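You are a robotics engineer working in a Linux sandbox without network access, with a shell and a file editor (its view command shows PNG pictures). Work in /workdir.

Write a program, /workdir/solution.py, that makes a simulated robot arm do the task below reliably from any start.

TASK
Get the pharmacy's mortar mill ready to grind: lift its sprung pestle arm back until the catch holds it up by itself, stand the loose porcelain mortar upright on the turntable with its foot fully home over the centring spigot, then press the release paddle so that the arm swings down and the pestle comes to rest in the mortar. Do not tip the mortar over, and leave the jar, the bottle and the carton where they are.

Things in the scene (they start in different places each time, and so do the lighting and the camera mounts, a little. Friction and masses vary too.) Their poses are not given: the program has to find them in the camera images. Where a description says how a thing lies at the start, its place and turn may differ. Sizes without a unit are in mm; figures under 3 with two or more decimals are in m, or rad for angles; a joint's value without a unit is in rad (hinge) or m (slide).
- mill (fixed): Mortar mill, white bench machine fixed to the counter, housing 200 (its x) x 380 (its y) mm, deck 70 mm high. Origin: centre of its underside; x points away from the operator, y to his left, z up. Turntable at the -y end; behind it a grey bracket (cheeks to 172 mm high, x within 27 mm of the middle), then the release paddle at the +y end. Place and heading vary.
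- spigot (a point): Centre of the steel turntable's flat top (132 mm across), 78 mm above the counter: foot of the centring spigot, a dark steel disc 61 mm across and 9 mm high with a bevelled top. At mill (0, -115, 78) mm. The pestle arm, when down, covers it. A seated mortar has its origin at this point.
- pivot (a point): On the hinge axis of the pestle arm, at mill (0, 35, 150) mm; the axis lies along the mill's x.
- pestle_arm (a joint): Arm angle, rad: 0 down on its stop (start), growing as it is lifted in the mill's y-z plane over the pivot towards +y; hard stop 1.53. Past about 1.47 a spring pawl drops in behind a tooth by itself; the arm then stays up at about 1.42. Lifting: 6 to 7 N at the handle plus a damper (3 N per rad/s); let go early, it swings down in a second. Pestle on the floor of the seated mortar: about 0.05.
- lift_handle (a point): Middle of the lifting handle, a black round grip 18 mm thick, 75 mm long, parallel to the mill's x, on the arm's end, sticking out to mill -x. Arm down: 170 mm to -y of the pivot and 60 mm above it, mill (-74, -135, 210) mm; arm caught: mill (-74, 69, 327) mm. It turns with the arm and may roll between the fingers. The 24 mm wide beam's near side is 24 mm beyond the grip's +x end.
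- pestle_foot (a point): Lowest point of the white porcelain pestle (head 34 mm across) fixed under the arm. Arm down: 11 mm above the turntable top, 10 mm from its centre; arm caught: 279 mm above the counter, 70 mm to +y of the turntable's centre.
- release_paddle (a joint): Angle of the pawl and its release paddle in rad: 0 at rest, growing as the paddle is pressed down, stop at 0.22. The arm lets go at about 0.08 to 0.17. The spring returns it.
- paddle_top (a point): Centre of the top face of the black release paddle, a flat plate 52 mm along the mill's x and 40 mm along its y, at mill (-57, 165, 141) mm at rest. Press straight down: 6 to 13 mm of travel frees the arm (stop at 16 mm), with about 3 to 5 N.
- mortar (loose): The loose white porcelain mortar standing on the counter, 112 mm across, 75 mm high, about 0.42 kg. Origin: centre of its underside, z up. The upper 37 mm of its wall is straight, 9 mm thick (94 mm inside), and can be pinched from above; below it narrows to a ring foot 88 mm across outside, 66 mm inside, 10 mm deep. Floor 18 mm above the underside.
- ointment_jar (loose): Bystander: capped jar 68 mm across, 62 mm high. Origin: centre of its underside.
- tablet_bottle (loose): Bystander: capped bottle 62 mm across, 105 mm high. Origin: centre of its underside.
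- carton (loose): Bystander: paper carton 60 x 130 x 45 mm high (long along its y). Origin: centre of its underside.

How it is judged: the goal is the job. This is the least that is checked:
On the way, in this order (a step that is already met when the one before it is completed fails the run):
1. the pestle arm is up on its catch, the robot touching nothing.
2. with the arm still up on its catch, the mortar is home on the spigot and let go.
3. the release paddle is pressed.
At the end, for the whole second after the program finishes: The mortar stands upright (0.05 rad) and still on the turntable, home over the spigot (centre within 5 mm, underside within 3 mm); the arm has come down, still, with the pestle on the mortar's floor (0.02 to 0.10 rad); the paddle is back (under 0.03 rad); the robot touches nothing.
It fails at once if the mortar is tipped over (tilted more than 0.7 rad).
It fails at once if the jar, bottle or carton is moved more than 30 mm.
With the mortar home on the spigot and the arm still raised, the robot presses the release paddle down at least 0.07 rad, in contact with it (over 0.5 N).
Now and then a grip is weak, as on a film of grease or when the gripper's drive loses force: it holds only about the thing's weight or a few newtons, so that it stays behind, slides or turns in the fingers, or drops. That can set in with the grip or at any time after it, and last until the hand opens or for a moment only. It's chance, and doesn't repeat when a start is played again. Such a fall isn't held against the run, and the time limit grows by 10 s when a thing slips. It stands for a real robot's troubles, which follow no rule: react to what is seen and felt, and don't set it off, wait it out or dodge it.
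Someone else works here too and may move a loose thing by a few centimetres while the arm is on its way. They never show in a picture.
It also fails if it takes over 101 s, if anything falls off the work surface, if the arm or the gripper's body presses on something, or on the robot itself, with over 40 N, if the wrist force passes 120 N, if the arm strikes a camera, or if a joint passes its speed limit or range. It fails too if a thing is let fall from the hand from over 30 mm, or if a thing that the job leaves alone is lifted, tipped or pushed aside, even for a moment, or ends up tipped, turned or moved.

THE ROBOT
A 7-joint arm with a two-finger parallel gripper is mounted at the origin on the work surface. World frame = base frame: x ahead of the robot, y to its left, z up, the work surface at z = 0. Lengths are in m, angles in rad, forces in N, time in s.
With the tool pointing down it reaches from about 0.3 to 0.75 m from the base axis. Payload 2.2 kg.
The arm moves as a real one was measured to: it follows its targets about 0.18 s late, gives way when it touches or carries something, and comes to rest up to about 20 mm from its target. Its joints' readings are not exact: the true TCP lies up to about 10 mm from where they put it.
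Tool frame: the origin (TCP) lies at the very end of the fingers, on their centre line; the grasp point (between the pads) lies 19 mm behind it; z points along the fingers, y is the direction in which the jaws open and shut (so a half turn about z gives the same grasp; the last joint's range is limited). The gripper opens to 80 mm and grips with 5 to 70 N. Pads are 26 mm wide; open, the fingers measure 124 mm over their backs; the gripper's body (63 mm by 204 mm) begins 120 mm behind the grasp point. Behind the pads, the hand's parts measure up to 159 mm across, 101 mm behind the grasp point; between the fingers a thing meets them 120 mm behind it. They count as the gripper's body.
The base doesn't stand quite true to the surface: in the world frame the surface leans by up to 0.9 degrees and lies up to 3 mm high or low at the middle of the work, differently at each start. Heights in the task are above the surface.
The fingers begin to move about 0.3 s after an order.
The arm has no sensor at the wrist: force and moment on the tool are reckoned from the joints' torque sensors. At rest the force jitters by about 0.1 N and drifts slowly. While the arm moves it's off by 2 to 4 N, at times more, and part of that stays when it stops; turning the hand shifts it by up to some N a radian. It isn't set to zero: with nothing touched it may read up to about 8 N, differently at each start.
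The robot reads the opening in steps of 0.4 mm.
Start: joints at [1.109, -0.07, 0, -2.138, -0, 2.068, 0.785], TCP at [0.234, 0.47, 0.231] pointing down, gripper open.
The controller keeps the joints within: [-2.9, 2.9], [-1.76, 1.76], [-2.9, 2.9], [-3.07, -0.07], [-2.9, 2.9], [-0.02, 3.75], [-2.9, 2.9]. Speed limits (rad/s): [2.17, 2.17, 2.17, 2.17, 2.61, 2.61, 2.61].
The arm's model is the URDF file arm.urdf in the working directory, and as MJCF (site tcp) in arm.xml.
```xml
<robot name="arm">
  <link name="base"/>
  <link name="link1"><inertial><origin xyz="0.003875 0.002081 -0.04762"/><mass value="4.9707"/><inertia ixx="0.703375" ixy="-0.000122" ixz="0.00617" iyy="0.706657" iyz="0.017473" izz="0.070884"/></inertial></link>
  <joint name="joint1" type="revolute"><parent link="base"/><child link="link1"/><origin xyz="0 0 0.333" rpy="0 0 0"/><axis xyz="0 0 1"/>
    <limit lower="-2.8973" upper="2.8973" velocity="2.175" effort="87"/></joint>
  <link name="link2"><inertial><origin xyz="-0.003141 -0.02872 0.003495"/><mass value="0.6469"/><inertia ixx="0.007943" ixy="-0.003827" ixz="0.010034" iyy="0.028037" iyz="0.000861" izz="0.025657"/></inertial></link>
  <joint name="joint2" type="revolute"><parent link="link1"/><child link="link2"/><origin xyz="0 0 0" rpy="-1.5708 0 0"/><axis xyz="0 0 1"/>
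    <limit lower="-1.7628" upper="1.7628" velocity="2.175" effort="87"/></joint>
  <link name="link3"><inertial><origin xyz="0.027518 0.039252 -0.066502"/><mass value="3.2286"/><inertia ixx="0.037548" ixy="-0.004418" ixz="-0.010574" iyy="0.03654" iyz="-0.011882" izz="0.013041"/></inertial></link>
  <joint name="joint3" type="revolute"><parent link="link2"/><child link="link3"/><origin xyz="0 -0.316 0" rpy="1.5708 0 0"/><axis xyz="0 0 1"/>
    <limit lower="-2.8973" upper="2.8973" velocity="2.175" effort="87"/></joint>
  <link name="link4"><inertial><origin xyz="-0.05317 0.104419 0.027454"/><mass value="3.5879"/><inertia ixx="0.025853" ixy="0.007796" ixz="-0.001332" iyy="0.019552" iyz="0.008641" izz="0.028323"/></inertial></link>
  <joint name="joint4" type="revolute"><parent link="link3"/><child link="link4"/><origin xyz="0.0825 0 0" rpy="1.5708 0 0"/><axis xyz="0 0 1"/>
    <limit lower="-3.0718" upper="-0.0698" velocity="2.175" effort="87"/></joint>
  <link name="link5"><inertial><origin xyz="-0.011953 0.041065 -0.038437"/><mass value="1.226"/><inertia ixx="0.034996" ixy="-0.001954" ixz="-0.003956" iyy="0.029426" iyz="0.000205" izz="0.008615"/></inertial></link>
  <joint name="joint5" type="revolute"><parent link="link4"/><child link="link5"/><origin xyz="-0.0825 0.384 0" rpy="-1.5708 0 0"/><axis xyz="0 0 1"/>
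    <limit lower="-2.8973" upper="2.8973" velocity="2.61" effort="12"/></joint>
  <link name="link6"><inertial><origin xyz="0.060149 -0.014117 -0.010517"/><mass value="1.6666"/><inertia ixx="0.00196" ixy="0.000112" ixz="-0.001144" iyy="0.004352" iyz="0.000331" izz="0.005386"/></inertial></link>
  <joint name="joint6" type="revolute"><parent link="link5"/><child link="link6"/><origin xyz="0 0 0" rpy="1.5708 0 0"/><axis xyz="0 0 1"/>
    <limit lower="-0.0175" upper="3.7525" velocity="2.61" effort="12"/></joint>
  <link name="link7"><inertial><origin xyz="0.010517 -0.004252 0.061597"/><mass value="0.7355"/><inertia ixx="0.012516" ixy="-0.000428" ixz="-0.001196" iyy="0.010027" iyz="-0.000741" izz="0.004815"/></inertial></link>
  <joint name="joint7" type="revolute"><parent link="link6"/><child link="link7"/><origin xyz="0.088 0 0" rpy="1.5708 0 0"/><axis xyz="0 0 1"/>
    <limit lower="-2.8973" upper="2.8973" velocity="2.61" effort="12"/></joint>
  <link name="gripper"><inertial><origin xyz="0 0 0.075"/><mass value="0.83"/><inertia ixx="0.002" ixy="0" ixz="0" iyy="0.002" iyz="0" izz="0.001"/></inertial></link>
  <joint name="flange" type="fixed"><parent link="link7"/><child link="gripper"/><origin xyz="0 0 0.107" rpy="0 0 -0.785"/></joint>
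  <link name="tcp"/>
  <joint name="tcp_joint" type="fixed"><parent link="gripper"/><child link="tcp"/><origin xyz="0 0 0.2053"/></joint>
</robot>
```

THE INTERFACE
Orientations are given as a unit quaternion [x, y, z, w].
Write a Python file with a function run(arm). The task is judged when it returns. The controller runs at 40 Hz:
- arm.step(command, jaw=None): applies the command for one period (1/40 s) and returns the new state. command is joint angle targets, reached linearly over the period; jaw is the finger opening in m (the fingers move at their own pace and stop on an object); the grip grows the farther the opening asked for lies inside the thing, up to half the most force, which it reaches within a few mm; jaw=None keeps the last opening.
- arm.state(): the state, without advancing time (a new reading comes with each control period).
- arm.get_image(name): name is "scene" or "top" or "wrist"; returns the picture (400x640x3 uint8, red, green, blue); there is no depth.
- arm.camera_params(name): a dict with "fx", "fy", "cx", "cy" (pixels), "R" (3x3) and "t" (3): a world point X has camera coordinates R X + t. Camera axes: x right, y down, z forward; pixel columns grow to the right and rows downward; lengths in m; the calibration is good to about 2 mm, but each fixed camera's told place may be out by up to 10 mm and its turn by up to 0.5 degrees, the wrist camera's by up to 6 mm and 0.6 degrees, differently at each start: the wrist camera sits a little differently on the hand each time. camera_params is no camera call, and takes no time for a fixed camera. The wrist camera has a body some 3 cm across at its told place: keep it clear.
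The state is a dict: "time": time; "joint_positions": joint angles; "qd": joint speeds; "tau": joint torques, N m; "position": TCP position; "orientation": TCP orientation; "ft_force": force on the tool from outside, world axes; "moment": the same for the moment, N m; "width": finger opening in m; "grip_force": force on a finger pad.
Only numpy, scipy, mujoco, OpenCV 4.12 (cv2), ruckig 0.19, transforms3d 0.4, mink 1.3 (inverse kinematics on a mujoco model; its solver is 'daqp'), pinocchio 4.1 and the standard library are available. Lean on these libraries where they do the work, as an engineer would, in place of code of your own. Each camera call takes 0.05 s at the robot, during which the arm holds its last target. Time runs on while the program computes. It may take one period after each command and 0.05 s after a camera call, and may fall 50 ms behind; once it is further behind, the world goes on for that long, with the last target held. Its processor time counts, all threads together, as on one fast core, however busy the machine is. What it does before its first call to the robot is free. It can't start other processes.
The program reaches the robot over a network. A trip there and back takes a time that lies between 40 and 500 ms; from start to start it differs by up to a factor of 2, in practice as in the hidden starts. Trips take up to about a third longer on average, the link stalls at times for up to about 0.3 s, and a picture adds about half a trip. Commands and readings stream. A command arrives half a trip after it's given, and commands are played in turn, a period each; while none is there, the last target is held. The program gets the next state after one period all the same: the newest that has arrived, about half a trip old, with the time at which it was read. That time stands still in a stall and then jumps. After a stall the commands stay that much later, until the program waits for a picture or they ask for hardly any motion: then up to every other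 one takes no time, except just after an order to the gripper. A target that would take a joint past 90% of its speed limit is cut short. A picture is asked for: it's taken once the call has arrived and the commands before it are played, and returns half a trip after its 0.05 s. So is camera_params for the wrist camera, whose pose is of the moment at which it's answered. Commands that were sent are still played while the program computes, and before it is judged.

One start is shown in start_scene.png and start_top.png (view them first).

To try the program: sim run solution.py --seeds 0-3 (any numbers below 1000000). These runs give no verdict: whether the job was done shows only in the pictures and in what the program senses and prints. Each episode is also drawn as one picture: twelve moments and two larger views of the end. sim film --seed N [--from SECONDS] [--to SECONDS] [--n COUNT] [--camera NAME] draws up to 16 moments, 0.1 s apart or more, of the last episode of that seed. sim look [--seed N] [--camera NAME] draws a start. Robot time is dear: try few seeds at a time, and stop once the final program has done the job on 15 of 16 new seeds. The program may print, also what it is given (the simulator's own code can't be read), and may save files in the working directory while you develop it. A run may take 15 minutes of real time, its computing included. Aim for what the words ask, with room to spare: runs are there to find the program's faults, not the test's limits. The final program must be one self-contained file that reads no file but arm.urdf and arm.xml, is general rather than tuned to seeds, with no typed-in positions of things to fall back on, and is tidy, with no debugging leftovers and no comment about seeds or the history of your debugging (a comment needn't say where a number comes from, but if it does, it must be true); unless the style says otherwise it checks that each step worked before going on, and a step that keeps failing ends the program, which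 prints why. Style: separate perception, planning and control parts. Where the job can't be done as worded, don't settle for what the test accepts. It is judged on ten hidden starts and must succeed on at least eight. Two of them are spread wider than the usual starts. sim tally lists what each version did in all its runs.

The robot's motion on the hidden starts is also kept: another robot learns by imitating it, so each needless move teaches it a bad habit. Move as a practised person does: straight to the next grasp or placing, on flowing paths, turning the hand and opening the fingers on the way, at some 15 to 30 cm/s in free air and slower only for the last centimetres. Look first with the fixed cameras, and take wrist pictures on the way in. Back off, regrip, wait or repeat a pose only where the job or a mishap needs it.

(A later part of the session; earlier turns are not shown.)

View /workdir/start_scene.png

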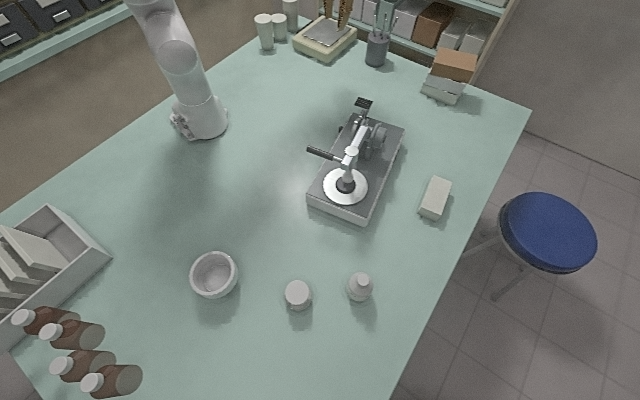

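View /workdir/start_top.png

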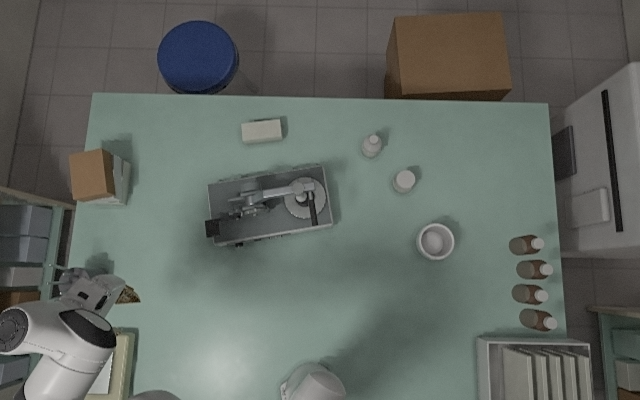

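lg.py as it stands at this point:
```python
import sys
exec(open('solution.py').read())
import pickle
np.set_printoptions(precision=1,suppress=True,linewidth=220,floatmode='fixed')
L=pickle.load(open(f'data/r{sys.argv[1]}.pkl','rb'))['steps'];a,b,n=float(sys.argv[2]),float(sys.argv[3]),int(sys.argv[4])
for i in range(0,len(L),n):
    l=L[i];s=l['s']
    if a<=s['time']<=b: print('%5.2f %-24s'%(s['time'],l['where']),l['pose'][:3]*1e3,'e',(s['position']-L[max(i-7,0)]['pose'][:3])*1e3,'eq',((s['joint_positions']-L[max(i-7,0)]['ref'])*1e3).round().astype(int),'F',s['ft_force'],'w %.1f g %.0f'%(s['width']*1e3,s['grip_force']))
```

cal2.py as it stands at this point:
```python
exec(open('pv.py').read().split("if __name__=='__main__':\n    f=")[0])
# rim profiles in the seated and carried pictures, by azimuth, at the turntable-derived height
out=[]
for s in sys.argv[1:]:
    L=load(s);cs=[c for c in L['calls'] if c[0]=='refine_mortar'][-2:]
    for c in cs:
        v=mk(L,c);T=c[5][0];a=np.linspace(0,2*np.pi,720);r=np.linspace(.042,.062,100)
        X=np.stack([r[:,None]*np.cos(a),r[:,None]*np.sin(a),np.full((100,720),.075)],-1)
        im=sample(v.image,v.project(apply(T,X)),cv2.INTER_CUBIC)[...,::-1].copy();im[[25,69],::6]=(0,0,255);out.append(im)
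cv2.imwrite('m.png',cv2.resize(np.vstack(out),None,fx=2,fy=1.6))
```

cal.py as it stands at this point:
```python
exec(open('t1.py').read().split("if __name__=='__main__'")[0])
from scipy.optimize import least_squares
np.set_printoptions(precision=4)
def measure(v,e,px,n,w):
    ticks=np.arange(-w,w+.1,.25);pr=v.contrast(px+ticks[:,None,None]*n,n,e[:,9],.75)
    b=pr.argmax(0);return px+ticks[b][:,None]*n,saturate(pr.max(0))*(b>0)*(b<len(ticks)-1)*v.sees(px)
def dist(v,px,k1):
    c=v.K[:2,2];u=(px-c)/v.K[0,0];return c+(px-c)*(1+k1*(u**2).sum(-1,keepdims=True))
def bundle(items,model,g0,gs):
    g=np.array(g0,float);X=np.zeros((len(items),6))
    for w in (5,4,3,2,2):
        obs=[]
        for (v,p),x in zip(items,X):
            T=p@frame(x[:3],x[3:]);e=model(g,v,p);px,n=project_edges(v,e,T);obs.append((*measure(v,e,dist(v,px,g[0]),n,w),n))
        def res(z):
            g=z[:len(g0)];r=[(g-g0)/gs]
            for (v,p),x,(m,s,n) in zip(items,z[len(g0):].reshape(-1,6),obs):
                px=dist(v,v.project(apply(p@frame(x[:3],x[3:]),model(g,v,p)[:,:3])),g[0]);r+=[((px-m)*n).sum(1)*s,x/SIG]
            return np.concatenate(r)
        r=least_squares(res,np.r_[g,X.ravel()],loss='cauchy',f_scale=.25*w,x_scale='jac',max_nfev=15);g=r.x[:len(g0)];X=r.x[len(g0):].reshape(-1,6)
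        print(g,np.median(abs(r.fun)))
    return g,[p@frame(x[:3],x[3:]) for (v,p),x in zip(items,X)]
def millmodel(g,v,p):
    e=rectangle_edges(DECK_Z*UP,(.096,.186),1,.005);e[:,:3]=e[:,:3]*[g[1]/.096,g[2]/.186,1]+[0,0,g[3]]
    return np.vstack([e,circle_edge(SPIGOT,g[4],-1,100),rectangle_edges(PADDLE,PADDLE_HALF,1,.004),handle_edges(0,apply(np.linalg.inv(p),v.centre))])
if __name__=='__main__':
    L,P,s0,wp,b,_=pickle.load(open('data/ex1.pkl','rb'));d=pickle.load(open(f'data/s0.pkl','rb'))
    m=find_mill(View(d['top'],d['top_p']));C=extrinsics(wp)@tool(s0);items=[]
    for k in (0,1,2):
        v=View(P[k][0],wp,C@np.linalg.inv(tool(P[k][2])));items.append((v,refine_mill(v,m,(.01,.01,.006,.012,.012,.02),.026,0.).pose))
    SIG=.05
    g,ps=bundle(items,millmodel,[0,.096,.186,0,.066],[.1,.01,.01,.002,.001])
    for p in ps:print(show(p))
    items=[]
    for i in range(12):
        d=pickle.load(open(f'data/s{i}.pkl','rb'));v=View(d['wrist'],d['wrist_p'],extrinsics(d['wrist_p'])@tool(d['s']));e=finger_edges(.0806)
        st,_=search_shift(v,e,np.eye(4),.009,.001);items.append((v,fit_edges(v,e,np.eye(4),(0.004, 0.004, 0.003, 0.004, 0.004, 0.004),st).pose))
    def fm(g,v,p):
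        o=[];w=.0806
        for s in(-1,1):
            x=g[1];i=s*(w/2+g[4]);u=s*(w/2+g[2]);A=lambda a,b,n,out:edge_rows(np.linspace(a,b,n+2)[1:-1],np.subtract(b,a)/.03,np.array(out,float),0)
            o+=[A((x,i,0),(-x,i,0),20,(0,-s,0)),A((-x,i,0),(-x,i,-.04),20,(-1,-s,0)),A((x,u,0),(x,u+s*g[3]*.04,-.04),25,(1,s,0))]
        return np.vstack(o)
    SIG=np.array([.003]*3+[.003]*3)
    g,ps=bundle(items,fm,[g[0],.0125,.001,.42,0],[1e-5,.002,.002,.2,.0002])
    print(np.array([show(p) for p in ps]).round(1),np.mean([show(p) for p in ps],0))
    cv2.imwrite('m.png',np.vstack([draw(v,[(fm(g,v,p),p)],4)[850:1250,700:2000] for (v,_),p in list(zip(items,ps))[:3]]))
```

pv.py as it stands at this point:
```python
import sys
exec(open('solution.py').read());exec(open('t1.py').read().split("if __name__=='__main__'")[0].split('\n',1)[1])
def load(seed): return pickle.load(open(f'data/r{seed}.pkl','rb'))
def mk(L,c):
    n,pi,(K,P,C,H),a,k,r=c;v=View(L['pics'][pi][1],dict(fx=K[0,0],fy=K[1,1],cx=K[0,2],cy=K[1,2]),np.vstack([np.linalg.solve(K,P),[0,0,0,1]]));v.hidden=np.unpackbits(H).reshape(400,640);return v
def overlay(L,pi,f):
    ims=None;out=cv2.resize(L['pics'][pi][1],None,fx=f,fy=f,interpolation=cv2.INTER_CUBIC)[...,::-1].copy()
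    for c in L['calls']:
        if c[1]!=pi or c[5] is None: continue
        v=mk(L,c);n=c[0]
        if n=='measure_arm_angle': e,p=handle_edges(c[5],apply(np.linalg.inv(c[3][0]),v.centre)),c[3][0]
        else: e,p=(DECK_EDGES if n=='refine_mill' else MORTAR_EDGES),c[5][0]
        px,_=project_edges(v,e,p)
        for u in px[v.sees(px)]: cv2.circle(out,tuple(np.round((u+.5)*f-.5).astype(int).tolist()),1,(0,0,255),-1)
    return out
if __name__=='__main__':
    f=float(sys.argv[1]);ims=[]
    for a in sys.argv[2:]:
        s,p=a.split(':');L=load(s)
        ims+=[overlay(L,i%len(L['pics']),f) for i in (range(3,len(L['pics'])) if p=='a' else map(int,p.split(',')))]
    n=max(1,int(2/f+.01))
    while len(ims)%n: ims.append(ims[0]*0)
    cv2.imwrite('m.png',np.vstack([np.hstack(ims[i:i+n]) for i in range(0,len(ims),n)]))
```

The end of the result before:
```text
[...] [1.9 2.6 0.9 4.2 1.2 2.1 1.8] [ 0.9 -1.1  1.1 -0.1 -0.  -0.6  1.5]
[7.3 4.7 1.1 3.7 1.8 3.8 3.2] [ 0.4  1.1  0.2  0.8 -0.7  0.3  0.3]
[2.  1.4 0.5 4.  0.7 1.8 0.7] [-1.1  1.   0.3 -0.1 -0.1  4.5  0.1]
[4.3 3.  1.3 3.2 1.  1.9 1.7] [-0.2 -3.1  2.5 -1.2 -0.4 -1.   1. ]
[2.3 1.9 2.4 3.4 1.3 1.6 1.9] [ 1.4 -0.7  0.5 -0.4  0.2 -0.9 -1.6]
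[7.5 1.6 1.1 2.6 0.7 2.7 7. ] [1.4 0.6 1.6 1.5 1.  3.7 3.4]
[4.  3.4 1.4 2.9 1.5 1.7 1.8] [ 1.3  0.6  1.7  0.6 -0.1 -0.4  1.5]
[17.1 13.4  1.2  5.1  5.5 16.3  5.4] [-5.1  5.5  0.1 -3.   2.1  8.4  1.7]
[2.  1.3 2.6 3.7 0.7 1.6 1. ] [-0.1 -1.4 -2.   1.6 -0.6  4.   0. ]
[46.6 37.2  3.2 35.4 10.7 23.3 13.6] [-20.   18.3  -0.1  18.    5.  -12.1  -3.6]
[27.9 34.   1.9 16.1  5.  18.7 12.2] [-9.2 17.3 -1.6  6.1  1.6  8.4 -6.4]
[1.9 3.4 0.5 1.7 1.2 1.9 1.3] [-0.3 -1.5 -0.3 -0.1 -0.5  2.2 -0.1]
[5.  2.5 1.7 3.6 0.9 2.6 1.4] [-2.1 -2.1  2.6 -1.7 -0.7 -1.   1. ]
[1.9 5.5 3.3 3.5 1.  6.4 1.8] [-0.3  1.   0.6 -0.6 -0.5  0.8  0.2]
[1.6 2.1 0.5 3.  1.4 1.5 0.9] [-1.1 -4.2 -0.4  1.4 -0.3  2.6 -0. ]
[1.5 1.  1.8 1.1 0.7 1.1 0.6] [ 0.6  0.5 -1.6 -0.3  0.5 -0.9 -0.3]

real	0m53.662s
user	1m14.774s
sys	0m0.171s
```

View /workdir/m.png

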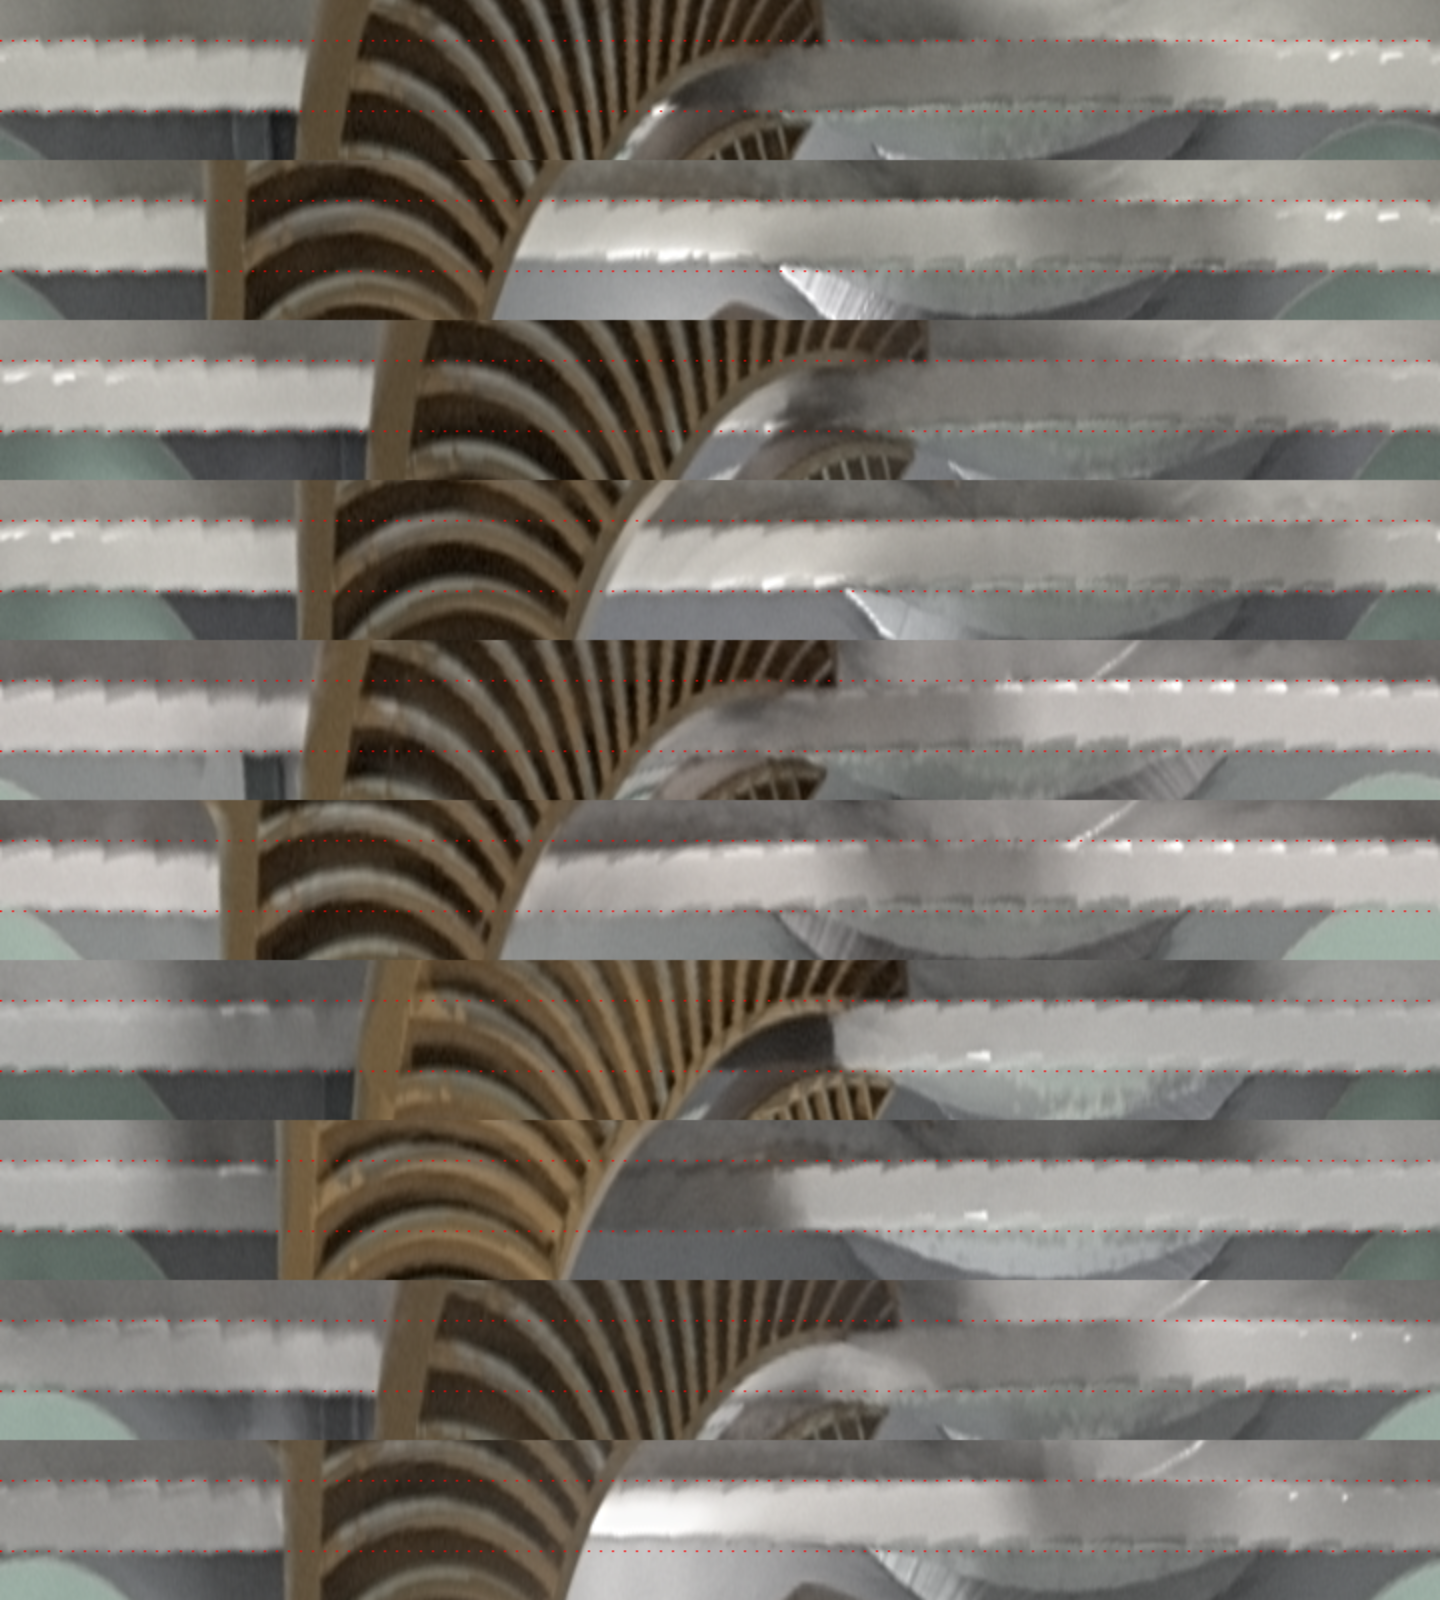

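```bash
cd /workdir; sed -i 's/^NP=41/S=[s for i,s in enumerate(S) if i not in (1,5,7,9,10,13)]\nNP=41/' idn2.py; python idn2.py 0 1 2 8 9 &
cat > cal2.py <<'E'
exec(open('pv.py').read().split("if __name__=='__main__':\n    f=")[0])
exec(open('cal.py').read().split('\n',1)[1].split("def bundle")[0])
def mort(g,eye):
    e=circle_edge(np.zeros(3),1.,0,90);rad=e[:,6:9];facing=rad[:,:2]@eye[:2]-.056
    def ring(r,z,m): o=e[m].copy();o[:,:3]=o[:,:3]*r+z*UP;return o
    return np.vstack([ring(g[0],.075,facing>-9),ring(g[1],.074,facing<0),ring(g[2],.075,facing>.004),ring(.056,g[3],facing>.008)])
def mil(g):
    e=rectangle_edges(DECK_Z*UP,(.095,.185),1,.005);e[:,:3]=e[:,:3]*[g[4]/.095,g[5]/.185,1]+[0,0,g[6]]
    return np.vstack([e,circle_edge(SPIGOT,g[7],-1,100),rectangle_edges(PADDLE,PADDLE_HALF,1,.004)])
items=[]
for s in sys.argv[1:]:
    L=load(s);a=[c for c in L['calls'] if c[0]=='refine_mortar'][-1];b=[c for c in L['calls'] if c[0]=='refine_mill' and c[1]==a[1]][0]
    items.append((mk(L,a),mk(L,b),b[5][0],apply(np.linalg.inv(b[5][0]),a[5][0][:3,3])-SPIGOT))
g0=np.array([.0475,.056,.055,.038,.095,.185,0,.066,0]);gs=np.array([.002,.001,.002,.01,.002,.002,.0005,.0003,.01]);n=len(g0)
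z=np.r_[g0,np.concatenate([np.r_[np.zeros(6),it[3][:2]] for it in items])]
def parts(z):
    for (va,vb,T,o),x in zip(items,z[n:].reshape(-1,8)):
        M=T@frame(x[:3],x[3:6]);yield va,mort(z,apply(np.linalg.inv(T),va.centre)-SPIGOT),M@frame(SPIGOT+[x[6],x[7],0]);yield vb,mil(z),M
for w in(4,3,3,2,2,2):
    obs=[]
    for v,e,T in parts(z): px,nn=project_edges(v,e,T);obs.append((*measure(v,e,dist(v,px,z[8]),nn,w),nn))
    def res(z): return np.concatenate([((dist(v,v.project(apply(T,e[:,:3])),z[8])-m)*nn).sum(1)*s for (v,e,T),(m,s,nn) in zip(parts(z),obs)]+[(z[:n]-g0)/gs,(z[n:].reshape(-1,8)/.01).ravel()])
    z=least_squares(res,z,loss='cauchy',f_scale=.3*w,x_scale='jac',max_nfev=10).x;print(z[:n]*1e3)
print(z[n:].reshape(-1,8)*1e3)
P=list(parts(z));cv2.imwrite('m.png',np.hstack([draw(v,[(e,T)],3)[300:1100,400:1200] for v,e,T in (P[0],P[4])]))
E
python cal2.py 0 1 2 8 9; wait
```

View /workdir/m.png

```text
[ 47.6385  56.209   56.12    35.2613  94.5692 184.5297  -0.0539  65.6824   2.7401]
[ 47.378   55.8917  56.0511  37.1139  94.1376 183.7287  -0.1015  64.9919   3.4086]
[ 47.2785  55.7917  56.0017  38.0162  94.0111 183.657   -0.1271  64.9288   4.085 ]
[ 47.3114  55.8391  56.1018  37.7103  94.0509 183.6726  -0.0689  64.9243   1.5754]
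[ 47.275   55.7898  56.0859  38.0377  93.9962 183.6733  -0.0797  64.9174   1.2329]
[ 47.2861  55.7922  56.0994  37.9199  94.0104 183.6109  -0.0698  64.8747   2.0921]
[[-0.187  -1.7473  2.6178 -1.441  -2.9393  0.5615  1.1742 -1.0143]
 [-0.4785 -1.5527  2.5815  0.2207  3.948   0.2144  1.3892  0.655 ]
 [-0.0797 -1.3246  2.3523  2.4557 -1.6982  0.1253  1.6007 -0.167 ]
 [-0.3181 -1.3415  2.4524  2.1509  1.5034 -0.2134  2.0058 -0.4935]
 [-0.0454 -1.4296  2.2841  1.2743 -3.6243  0.2618 -0.5115 -0.8705]]
11960.42191061182 
K [ 78.899  52.823  73.685  29.487 203.23   64.833  24.644] [358.313  29.537] 
D [ 9.635  9.507  8.294  6.322 19.034  6.011  2.608] [20.358  3.876] 
f [1.062 0.87  0.773 0.003 4.1   1.443 1.   ] [0.001 0.016 0.    0.062 0.    0.    0.   ] 
b [-0.508 -0.749 -0.088  0.658  0.434 -0.121  0.045] [0.074 1.897 0.185 0.17  0.183 0.183 0.165 0.179 0.258 0.201 0.214 0.192]
[1.8 2.3 0.7 4.1 1.3 2.5 1.8] [ 0.8 -0.7  0.5  0.3 -0.2 -0.8  1.3]
[2.2 1.5 0.9 3.5 0.7 1.8 0.9] [-1.7  1.3  1.3  0.3 -0.1  3.8  0.4]
[4.2 2.6 1.3 3.2 1.1 1.9 1.6] [-0.5 -2.5  1.6 -0.6 -0.5 -1.4  0.4]
[2.7 1.8 3.  2.7 1.4 1.9 2.2] [ 1.4 -0.1 -0.3 -0.4  0.2 -0.3 -2.2]
[3.9 3.  1.2 2.8 1.5 2.  1.9] [ 1.   0.8  1.2  1.  -0.2 -0.7  1.3]
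[2.4 1.2 2.9 3.3 0.7 1.7 0.8] [-0.7 -1.1 -1.2  2.  -0.3  3.2  0. ]
[2.  2.8 0.4 1.8 1.1 2.2 1.4] [-0.4 -1.2 -0.2  0.2 -0.2  1.9 -0.1]
[4.9 2.4 1.9 3.5 1.2 2.6 1.7] [-2.2 -1.6  1.7 -1.  -1.  -1.4  0.7]
[1.6 1.7 0.4 2.9 1.4 1.6 0.8] [-1.1 -3.8 -0.3  1.8  0.   2.2 -0.1]
[1.3 1.1 1.8 0.9 0.6 0.9 0.5] [ 0.3  0.8 -1.4 -0.1  0.4 -0.6 -0.2]
```

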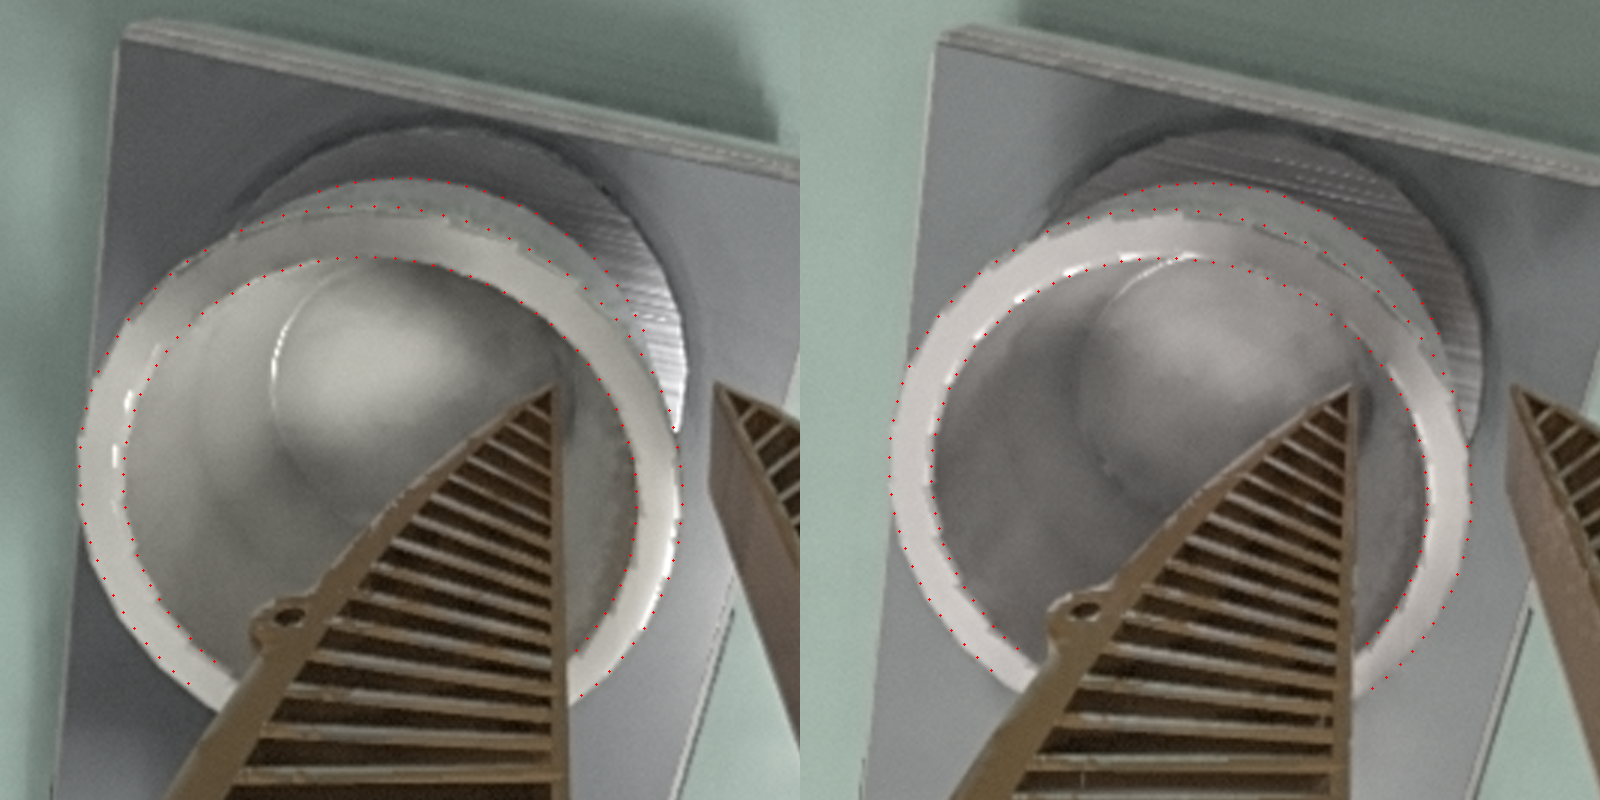

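```bash
cd /workdir; python lg.py 9 4.6 9.2 5;python lg.py 9 16 19 5; python lg.py 9 21 24 5; python lg.py 2 10.6 10.8 2;python lg.py 8 12 12.2 2;python lg.py 9 11.1 11.3 2
```

```text
 4.62 latch_arm:702            [518.5 -31.2 182.6] e [ 0.7 -3.2  2.8] eq [-6  0  0  8 -2 -7  6] F [-3.7 -3.5 -2.7] w 50.0 g 0
 4.74 latch_arm:705            [518.5 -31.1 182.5] e [-0.8 -1.1  0.4] eq [-3 -2  0 -1  0 -1  4] F [-3.3 -4.2 -3.7] w 50.0 g 0
 4.84 latch_arm:705            [518.5 -31.1 182.5] e [-1.7  0.1 -1.0] eq [-1 -2  0 -5  0  1  3] F [-3.8 -2.9 -3.5] w 50.0 g 0
 4.98 latch_arm:705            [518.5 -31.1 182.5] e [-1.6  0.1 -1.0] eq [-1 -2  0 -5  0  1  2] F [-3.5 -3.6 -2.8] w 50.0 g 0
 5.12 latch_arm:705            [518.5 -31.1 182.5] e [-1.6  0.1 -1.0] eq [-1 -2  0 -5  0  1  2] F [-3.6 -3.4 -2.6] w 50.0 g 0
 5.24 latch_arm:705            [518.5 -31.1 182.5] e [-1.7  0.1 -1.0] eq [-1 -2  0 -5  0  1  2] F [-3.6 -3.3 -2.9] w 41.5 g 0
 5.36 latch_arm:705            [518.5 -31.1 182.5] e [-1.6  0.1 -1.0] eq [-1 -2  0 -5  0  1  2] F [-3.6 -3.4 -2.7] w 30.3 g 0
 5.49 latch_arm:705            [518.5 -31.1 182.5] e [-1.4  1.1 -0.6] eq [-1 -2  0 -5  3  0  2] F [-7.1 -0.3  2.0] w 16.9 g 3
 5.62 latch_arm:719            [518.5 -31.1 182.6] e [-1.4  1.8 -0.3] eq [-1 -2  1 -5  5 -1  2] F [-6.7 -4.1 -0.6] w 14.8 g 35
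 5.74 latch_arm:719            [518.4 -29.8 186.6] e [-1.4  1.8 -0.3] eq [-1 -2  1 -5  4 -1  2] F [-6.4 -4.3 -0.6] w 14.8 g 35
 5.87 latch_arm:719            [517.9 -24.4 200.9] e [-1.4  1.5 -1.5] eq [-3  2  1 -3  8 -2 -4] F [ -5.2  -5.4 -10.0] w 15.1 g 35
 5.99 latch_arm:719            [516.8 -13.4 221.9] e [-0.9 -1.0 -6.9] eq [-12  20   4   6  10  -6 -21] F [ -5.3  -4.8 -14.1] w 15.1 g 35
 6.12 latch_arm:719            [515.2   1.3 242.0] e [-0.3 -3.3 -7.1] eq [-16  21   8   9   1  -5 -23] F [ -4.2  -6.6 -15.8] w 15.1 g 35
 6.24 latch_arm:719            [513.2  18.9 259.6] e [ 0.4 -2.0 -0.9] eq [-12   1  12   0  -6   3 -15] F [ -1.2  -8.8 -15.8] w 15.1 g 35
 6.36 latch_arm:719            [510.7  38.9 274.4] e [ 1.4 -2.5  0.6] eq [-18  -6  13  -7   3  12 -24] F [ -0.8  -8.6 -14.1] w 15.1 g 35
 6.49 latch_arm:719            [508.0  61.0 285.8] e [ 2.5 -5.3 -0.0] eq [-22  -7  13 -11   0  19 -26] F [  3.1 -11.2  -9.4] w 15.1 g 35
 6.59 latch_arm:719            [505.0  84.5 293.7] e [  4.3 -14.6  -3.7] eq [-51  -3  13 -17  18  29 -60] F [ -1.3 -12.5  -7.1] w 15.1 g 35
 6.74 latch_arm:719            [501.9 108.2 297.8] e [  5.2 -15.2   0.0] eq [-41  -7  13 -12  -8  23 -37] F [  1.0 -14.3  -7.7] w 15.1 g 35
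 6.84 latch_arm:719            [499.2 128.2 298.5] e [  6.6 -21.2   1.5] eq [-63 -18  13 -21   8  33 -63] F [  1.0 -14.8  -3.4] w 15.1 g 35
 6.99 latch_arm:719            [497.1 144.5 297.2] e [  6.8 -15.8   5.8] eq [-36 -14  13  -9 -23  15 -26] F [ -1.1 -14.5   2.8] w 15.1 g 35
 7.12 latch_arm:719            [495.3 157.5 294.9] e [  7.0 -13.4   8.2] eq [-30 -12  14  -1 -26   5 -19] F [  0.2 -13.4   3.3] w 15.1 g 35
 7.22 latch_arm:719            [493.9 167.4 292.4] e [  7.3 -13.6   9.7] eq [-36 -18  14  -4 -17   8 -27] F [  0.5 -12.6   2.9] w 15.1 g 35
 7.37 latch_arm:719            [493.3 171.8 291.1] e [ 6.8 -6.8 10.0] eq [-19 -11  14   5 -24   0 -10] F [  0.6 -12.0   5.3] w 15.1 g 35
 7.49 latch_arm:719            [493.2 172.4 290.9] e [ 6.4 -1.7  9.4] eq [ -9  -4  14  10 -27  -3   0] F [-0.2 -9.0  4.1] w 15.1 g 35
 7.60 latch_arm:723            [493.4 171.1 291.2] e [ 6.7 -3.1 10.2] eq [ -7  -1  13  14 -34 -10   4] F [-0.8 -8.8  4.5] w 15.1 g 35
 7.74 latch_arm:723            [494.3 164.3 293.0] e [ 6.8 -3.1 10.1] eq [ -6   0  13  14 -34 -10   5] F [-2.2 -6.8  4.1] w 15.1 g 35
 7.87 latch_arm:723            [495.5 156.1 295.0] e [ 6.4 -1.3  9.7] eq [  5   9   8  25 -36 -21  17] F [-2.6 -4.6  1.2] w 15.1 g 35
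 7.99 latch_arm:723            [495.9 153.2 295.8] e [ 6.2 -3.2  9.7] eq [ -1   6   2  26 -20 -18   7] F [-2.4 -5.0 -1.2] w 15.1 g 35
 8.09 latch_arm:724            [495.9 153.1 295.8] e [5.3 0.3 8.0] eq [-9 -3  1 17  6  0 -5] F [-2.7 -0.9 -2.7] w 14.8 g 35
 8.23 latch_arm:724            [495.9 153.1 295.8] e [5.0 2.3 7.5] eq [-11  -8   3   9  12  10  -9] F [-0.2 -3.7 -0.9] w 14.8 g 35
 8.36 latch_arm:724            [495.9 153.1 295.8] e [5.1 2.2 7.5] eq [-11  -8   3   9  11  10  -9] F [-1.6 -3.7  0.9] w 14.8 g 35
 8.49 latch_arm:724            [495.9 153.1 295.8] e [5.1 2.1 7.5] eq [-11  -8   3   9  12  10  -9] F [-1.9 -3.5 -1.6] w 15.5 g 18
 8.62 latch_arm:724            [495.9 153.1 295.8] e [3.4 1.2 5.0] eq [-11  -8   3   4  12  10  -9] F [-4.8 -2.2 -2.5] w 25.0 g 0
 8.73 latch_arm:724            [495.9 153.1 295.8] e [1.5 0.2 2.4] eq [-11  -8   3  -2  11  10  -9] F [-4.4 -1.7 -2.3] w 36.6 g 0
 9.09 leave_handle:742         [495.9 153.3 296.1] e [ 0.9 -0.1  1.6] eq [-11  -8   3  -4  12  10  -9] F [-3.9 -2.0 -2.2] w 50.0 g 0
16.32 lower_mortar:813         [541.6 -35.5 144.0] e [-1.8  0.6 -1.5] eq [-2  0  4 -3 -1 -1  2] F [-6.1 -1.5 -7.0] w 8.1 g 35
16.44 lower_mortar:813         [542.8 -34.2 141.5] e [-1.8  0.5 -1.5] eq [-2  0  4 -3 -2  0  2] F [-6.2 -1.4 -6.9] w 8.1 g 35
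16.57 lower_mortar:813         [544.9 -32.1 137.2] e [-2.0 -0.0 -0.4] eq [-3 -2  3 -2 -1 -4  1] F [-6.5 -2.3 -7.0] w 8.1 g 35
16.68 lower_mortar:813         [545.5 -31.6 136.2] e [-1.9 -1.0  2.3] eq [-5 -6  4  0 -2 -9 -1] F [-6.6 -2.1 -6.8] w 8.1 g 35
16.82 lower_mortar:814         [545.5 -31.6 136.2] e [-1.0  0.2  1.1] eq [-3 -4  4 -2 -2 -3  1] F [-6.4 -2.2 -7.3] w 8.1 g 35
16.94 lower_mortar:816         [545.5 -31.6 135.5] e [-0.9  0.4  0.6] eq [-2 -3  3 -2 -2 -1  2] F [-6.1 -2.5 -6.9] w 8.1 g 35
17.07 lower_mortar:816         [545.5 -31.6 131.5] e [-0.9 -0.3  0.7] eq [-2 -3  2 -2 -2 -2  2] F [-6.7 -2.6 -7.1] w 8.1 g 35
17.18 lower_mortar:816         [545.5 -31.6 125.3] e [-0.9 -0.7  2.9] eq [-2 -6  1  0 -2 -7  2] F [-6.3 -2.8 -6.8] w 8.1 g 35
17.32 lower_mortar:816         [545.5 -31.6 120.4] e [-0.7 -0.5  4.1] eq [-2 -8  1  1 -1 -9  1] F [-6.2 -3.4 -7.5] w 8.1 g 35
17.44 lower_mortar:816         [545.5 -31.6 119.2] e [-0.6 -0.3  3.8] eq [ -2  -7   1   2   0 -10   0] F [-6.1 -1.9 -5.3] w 8.1 g 35
17.55 lower_mortar:818         [545.5 -31.6 119.2] e [0.0 0.6 2.6] eq [ 0 -4  1  2  0 -6  0] F [-6.0 -1.6 -5.5] w 8.1 g 35
17.69 lower_mortar:818         [545.5 -31.6 119.2] e [0.4 0.7 1.8] eq [ 0 -3  1  1  0 -3  0] F [-6.8 -2.0 -3.7] w 8.1 g 35
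17.82 lower_mortar:821         [545.5 -31.6 119.2] e [0.3 0.7 1.8] eq [ 0 -3  1  1  0 -3  0] F [-6.7 -2.0 -2.8] w 8.1 g 35
17.92 lower_mortar:821         [545.5 -31.6 119.2] e [0.0 0.7 1.5] eq [ 0 -3  1  0  0 -2  1] F [-6.8 -2.6 -1.7] w 8.1 g 35
18.06 lower_mortar:821         [545.5 -31.6 119.2] e [-0.1  0.7  1.4] eq [ 0 -3  1  0  0 -3  1] F [-6.7 -2.7 -1.4] w 8.1 g 35
18.18 lower_mortar:821         [545.5 -31.6 119.2] e [0.0 0.7 1.5] eq [ 0 -3  1  0  0 -2  1] F [-6.0 -2.5 -1.8] w 9.2 g 12
18.32 lower_mortar:821         [545.5 -31.6 119.2] e [1.0 0.6 1.7] eq [ 0 -3  1  0  0  1  2] F [-6.6 -2.4 -0.6] w 19.7 g 0
18.71 go_to_paddle:838         [545.5 -31.6 119.5] e [1.4 0.7 1.8] eq [ 0 -3  1  0  0  2  2] F [-6.5 -2.1 -1.1] w 34.1 g 0
18.82 go_to_paddle:838         [545.4 -31.5 125.5] e [1.4 0.7 1.8] eq [ 0 -3  1  0  0  2  1] F [-6.5 -1.9 -1.0] w 34.1 g 0
18.95 go_to_paddle:838         [544.2 -30.9 143.4] e [ 1.6  0.6 -0.6] eq [ 0  1  1 -2 -1  9  2] F [-6.7 -2.1 -1.8] w 34.1 g 0
21.08 go_to_paddle:840         [498.6 257.8 150.7] e [3.9 0.6 7.7] eq [-20  -3  17  16   1 -13  -6] F [-5.6 -2.1 -2.7] w 0.4 g 0
21.21 go_to_paddle:840         [498.6 257.8 149.6] e [ 3.8  1.2 10.3] eq [-19  -8  18  16   0 -16  -5] F [-6.0 -1.6 -3.9] w 0.4 g 0
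21.33 release_arm:846          [498.6 257.8 149.4] e [3.1 0.7 8.0] eq [-13  -9  10   9   1  -8  -5] F [-6.4 -1.6 -3.0] w 0.4 g 0
21.46 release_arm:846          [498.5 257.7 145.9] e [ 2.5 -0.3  4.9] eq [-9 -7  5  3  2 -2 -5] F [-6.2 -0.9 -2.7] w 0.4 g 0
21.58 release_arm:846          [498.4 257.5 137.9] e [ 1.6 -0.8  5.1] eq [-13  -8  10   2   1  -4  -4] F [-6.0 -0.7 -2.5] w 0.4 g 0
21.71 release_arm:846          [498.3 257.2 129.1] e [ 0.4 -0.9  7.1] eq [-28 -11  27   5  -3 -14  -2] F [-6.9 -0.5 -2.1] w 0.4 g 0
21.83 release_arm:846          [498.2 257.0 120.4] e [ 0.3 -0.3  5.9] eq [-31  -8  33   7  -6 -15   0] F [-7.5  0.6  1.3] w 0.4 g 2
21.94 release_arm:846          [498.1 256.8 113.4] e [-0.0  0.9  6.8] eq [-30  -8  33  10  -6 -19   1] F [-7.2 -0.0 -1.1] w 0.4 g 1
22.08 release_arm:846          [498.1 256.7 111.6] e [0.5 1.2 7.6] eq [-22  -8  26  12  -7 -21   2] F [-10.3  -1.0  13.2] w 0.4 g 8
22.21 release_arm:847          [498.1 256.7 111.6] e [ 0.5  1.4 11.8] eq [-10 -14  15  13  -5 -27   2] F [-8.8 -0.7  9.7] w 0.4 g 6
22.33 release_arm:847          [498.1 256.7 111.6] e [ 0.4  1.4 12.2] eq [ -3 -15   7  13  -2 -27   2] F [-8.8 -0.8  8.0] w 0.4 g 5
22.43 release_arm:849          [498.1 256.7 111.6] e [ 0.4  1.4 12.2] eq [ -2 -15   6  13  -1 -27   2] F [-8.6 -0.5  8.3] w 0.4 g 5
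22.58 release_arm:849          [498.1 256.8 114.3] e [ 0.4  1.4 12.1] eq [ -2 -15   6  13  -1 -27   2] F [-8.5 -0.6  8.6] w 0.4 g 6
22.71 release_arm:849          [498.3 257.1 126.6] e [ 0.4  1.4 11.3] eq [ -1 -14   4  12   0 -25   2] F [-8.5 -0.7  8.7] w 0.4 g 6
22.82 release_arm:849          [498.5 257.6 145.0] e [0.6 1.4 4.4] eq [ 16  -4 -15   5   5  -7   2] F [-8.1 -1.6  0.7] w 0.4 g 2
22.96 release_arm:849          [498.8 258.1 161.6] e [ 0.6  1.2 -4.9] eq [ 35   7 -38  -7  10  19   2] F [-7.4 -1.8 -2.9] w 0.4 g 1
23.07 release_arm:849          [498.9 258.3 168.9] e [ 0.8  0.2 -8.7] eq [ 46   9 -52 -13  11  29   2] F [-6.7 -1.5 -3.0] w 0.4 g 0
23.21 release_arm:851          [498.9 258.3 169.5] e [ 1.0  0.5 -2.1] eq [ 24  -1 -27  -7   7  15   2] F [-6.7 -1.6 -2.6] w 0.4 g 0
23.32 release_arm:851          [498.9 258.3 169.5] e [1.1 1.1 1.8] eq [ 7 -4 -9 -1  3  5  2] F [-6.1 -0.8 -1.2] w 0.4 g 0
23.45 release_arm:851          [498.9 258.3 169.5] e [0.8 1.8 1.9] eq [ 6 -4 -5  0  2  4  2] F [-6.3 -0.3 -2.6] w 0.4 g 0
23.57 release_arm:851          [498.9 258.3 169.5] e [0.7 1.8 1.7] eq [ 6 -3 -5  0  2  4  2] F [-6.0 -0.7 -2.5] w 0.4 g 0
10.62 leave_handle:744         [ 514.5 -172.2  151.7] e [-3.7 12.7 15.8] eq [ 30 -27  -2  13 -13 -54 -13] F [-1.5 -1.4 -5.3] w 34.1 g 0
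10.68 leave_handle:744         [ 515.0 -173.4  142.6] e [-3.0 11.0 16.4] eq [ 26 -26  -2  16 -12 -55 -11] F [-1.3  0.7 -4.1] w 34.1 g 0
10.72 leave_handle:744         [ 515.3 -174.0  135.5] e [-2.0  8.8 16.1] eq [ 21 -23  -2  18 -11 -54  -9] F [-1.7 -0.8 -5.5] w 34.1 g 0
10.77 leave_handle:744         [ 515.4 -174.3  130.3] e [-1.2  7.1 16.7] eq [ 18 -22  -2  21  -9 -55  -7] F [-1.9 -2.0 -5.0] w 34.1 g 0
12.03 leave_handle:744         [ 314.4 -463.3  128.2] e [ 8.2 39.5 38.3] eq [  59 -121    1  -45  -10  -81   19] F [1.6 7.8 3.3] w 34.1 g 0
12.09 leave_handle:744         [ 314.4 -463.4  126.0] e [ 5.6 29.7 35.4] eq [ 42 -99   1 -27  -8 -80  14] F [-0.5  7.0  2.1] w 34.1 g 0
12.12 leave_handle:744         [ 314.4 -463.4  125.2] e [ 4.7 26.2 37.0] eq [ 37 -95   1 -18  -8 -86  13] F [0.5 7.4 3.7] w 34.1 g 0
12.19 leave_handle:744         [ 314.4 -463.4  125.0] e [ 1.2 13.3 26.2] eq [ 17 -57   1   2  -7 -70   7] F [2.2 6.8 3.3] w 34.1 g 0
11.15 leave_handle:744         [ 514.1 -242.2  148.7] e [-1.8  5.9  6.7] eq [ 18 -11  -8   6  -5 -27  -5] F [-7.7 -2.3 -2.7] w 34.1 g 0
11.20 leave_handle:744         [ 514.1 -243.4  140.2] e [-1.6  4.5  6.9] eq [ 16 -10  -8   8  -5 -28  -4] F [-6.6 -3.2 -1.7] w 34.1 g 0
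11.24 leave_handle:744         [ 514.1 -244.0  133.7] e [-1.3  3.7  8.4] eq [ 15 -11  -8  11  -5 -31  -4] F [-5.8 -3.8 -1.8] w 34.1 g 0
11.30 leave_handle:744         [ 514.1 -244.2  129.1] e [-1.1  1.1  4.6] eq [ 11  -3  -8  11  -5 -24  -2] F [-6.9 -3.5 -2.4] w 34.1 g 0
```

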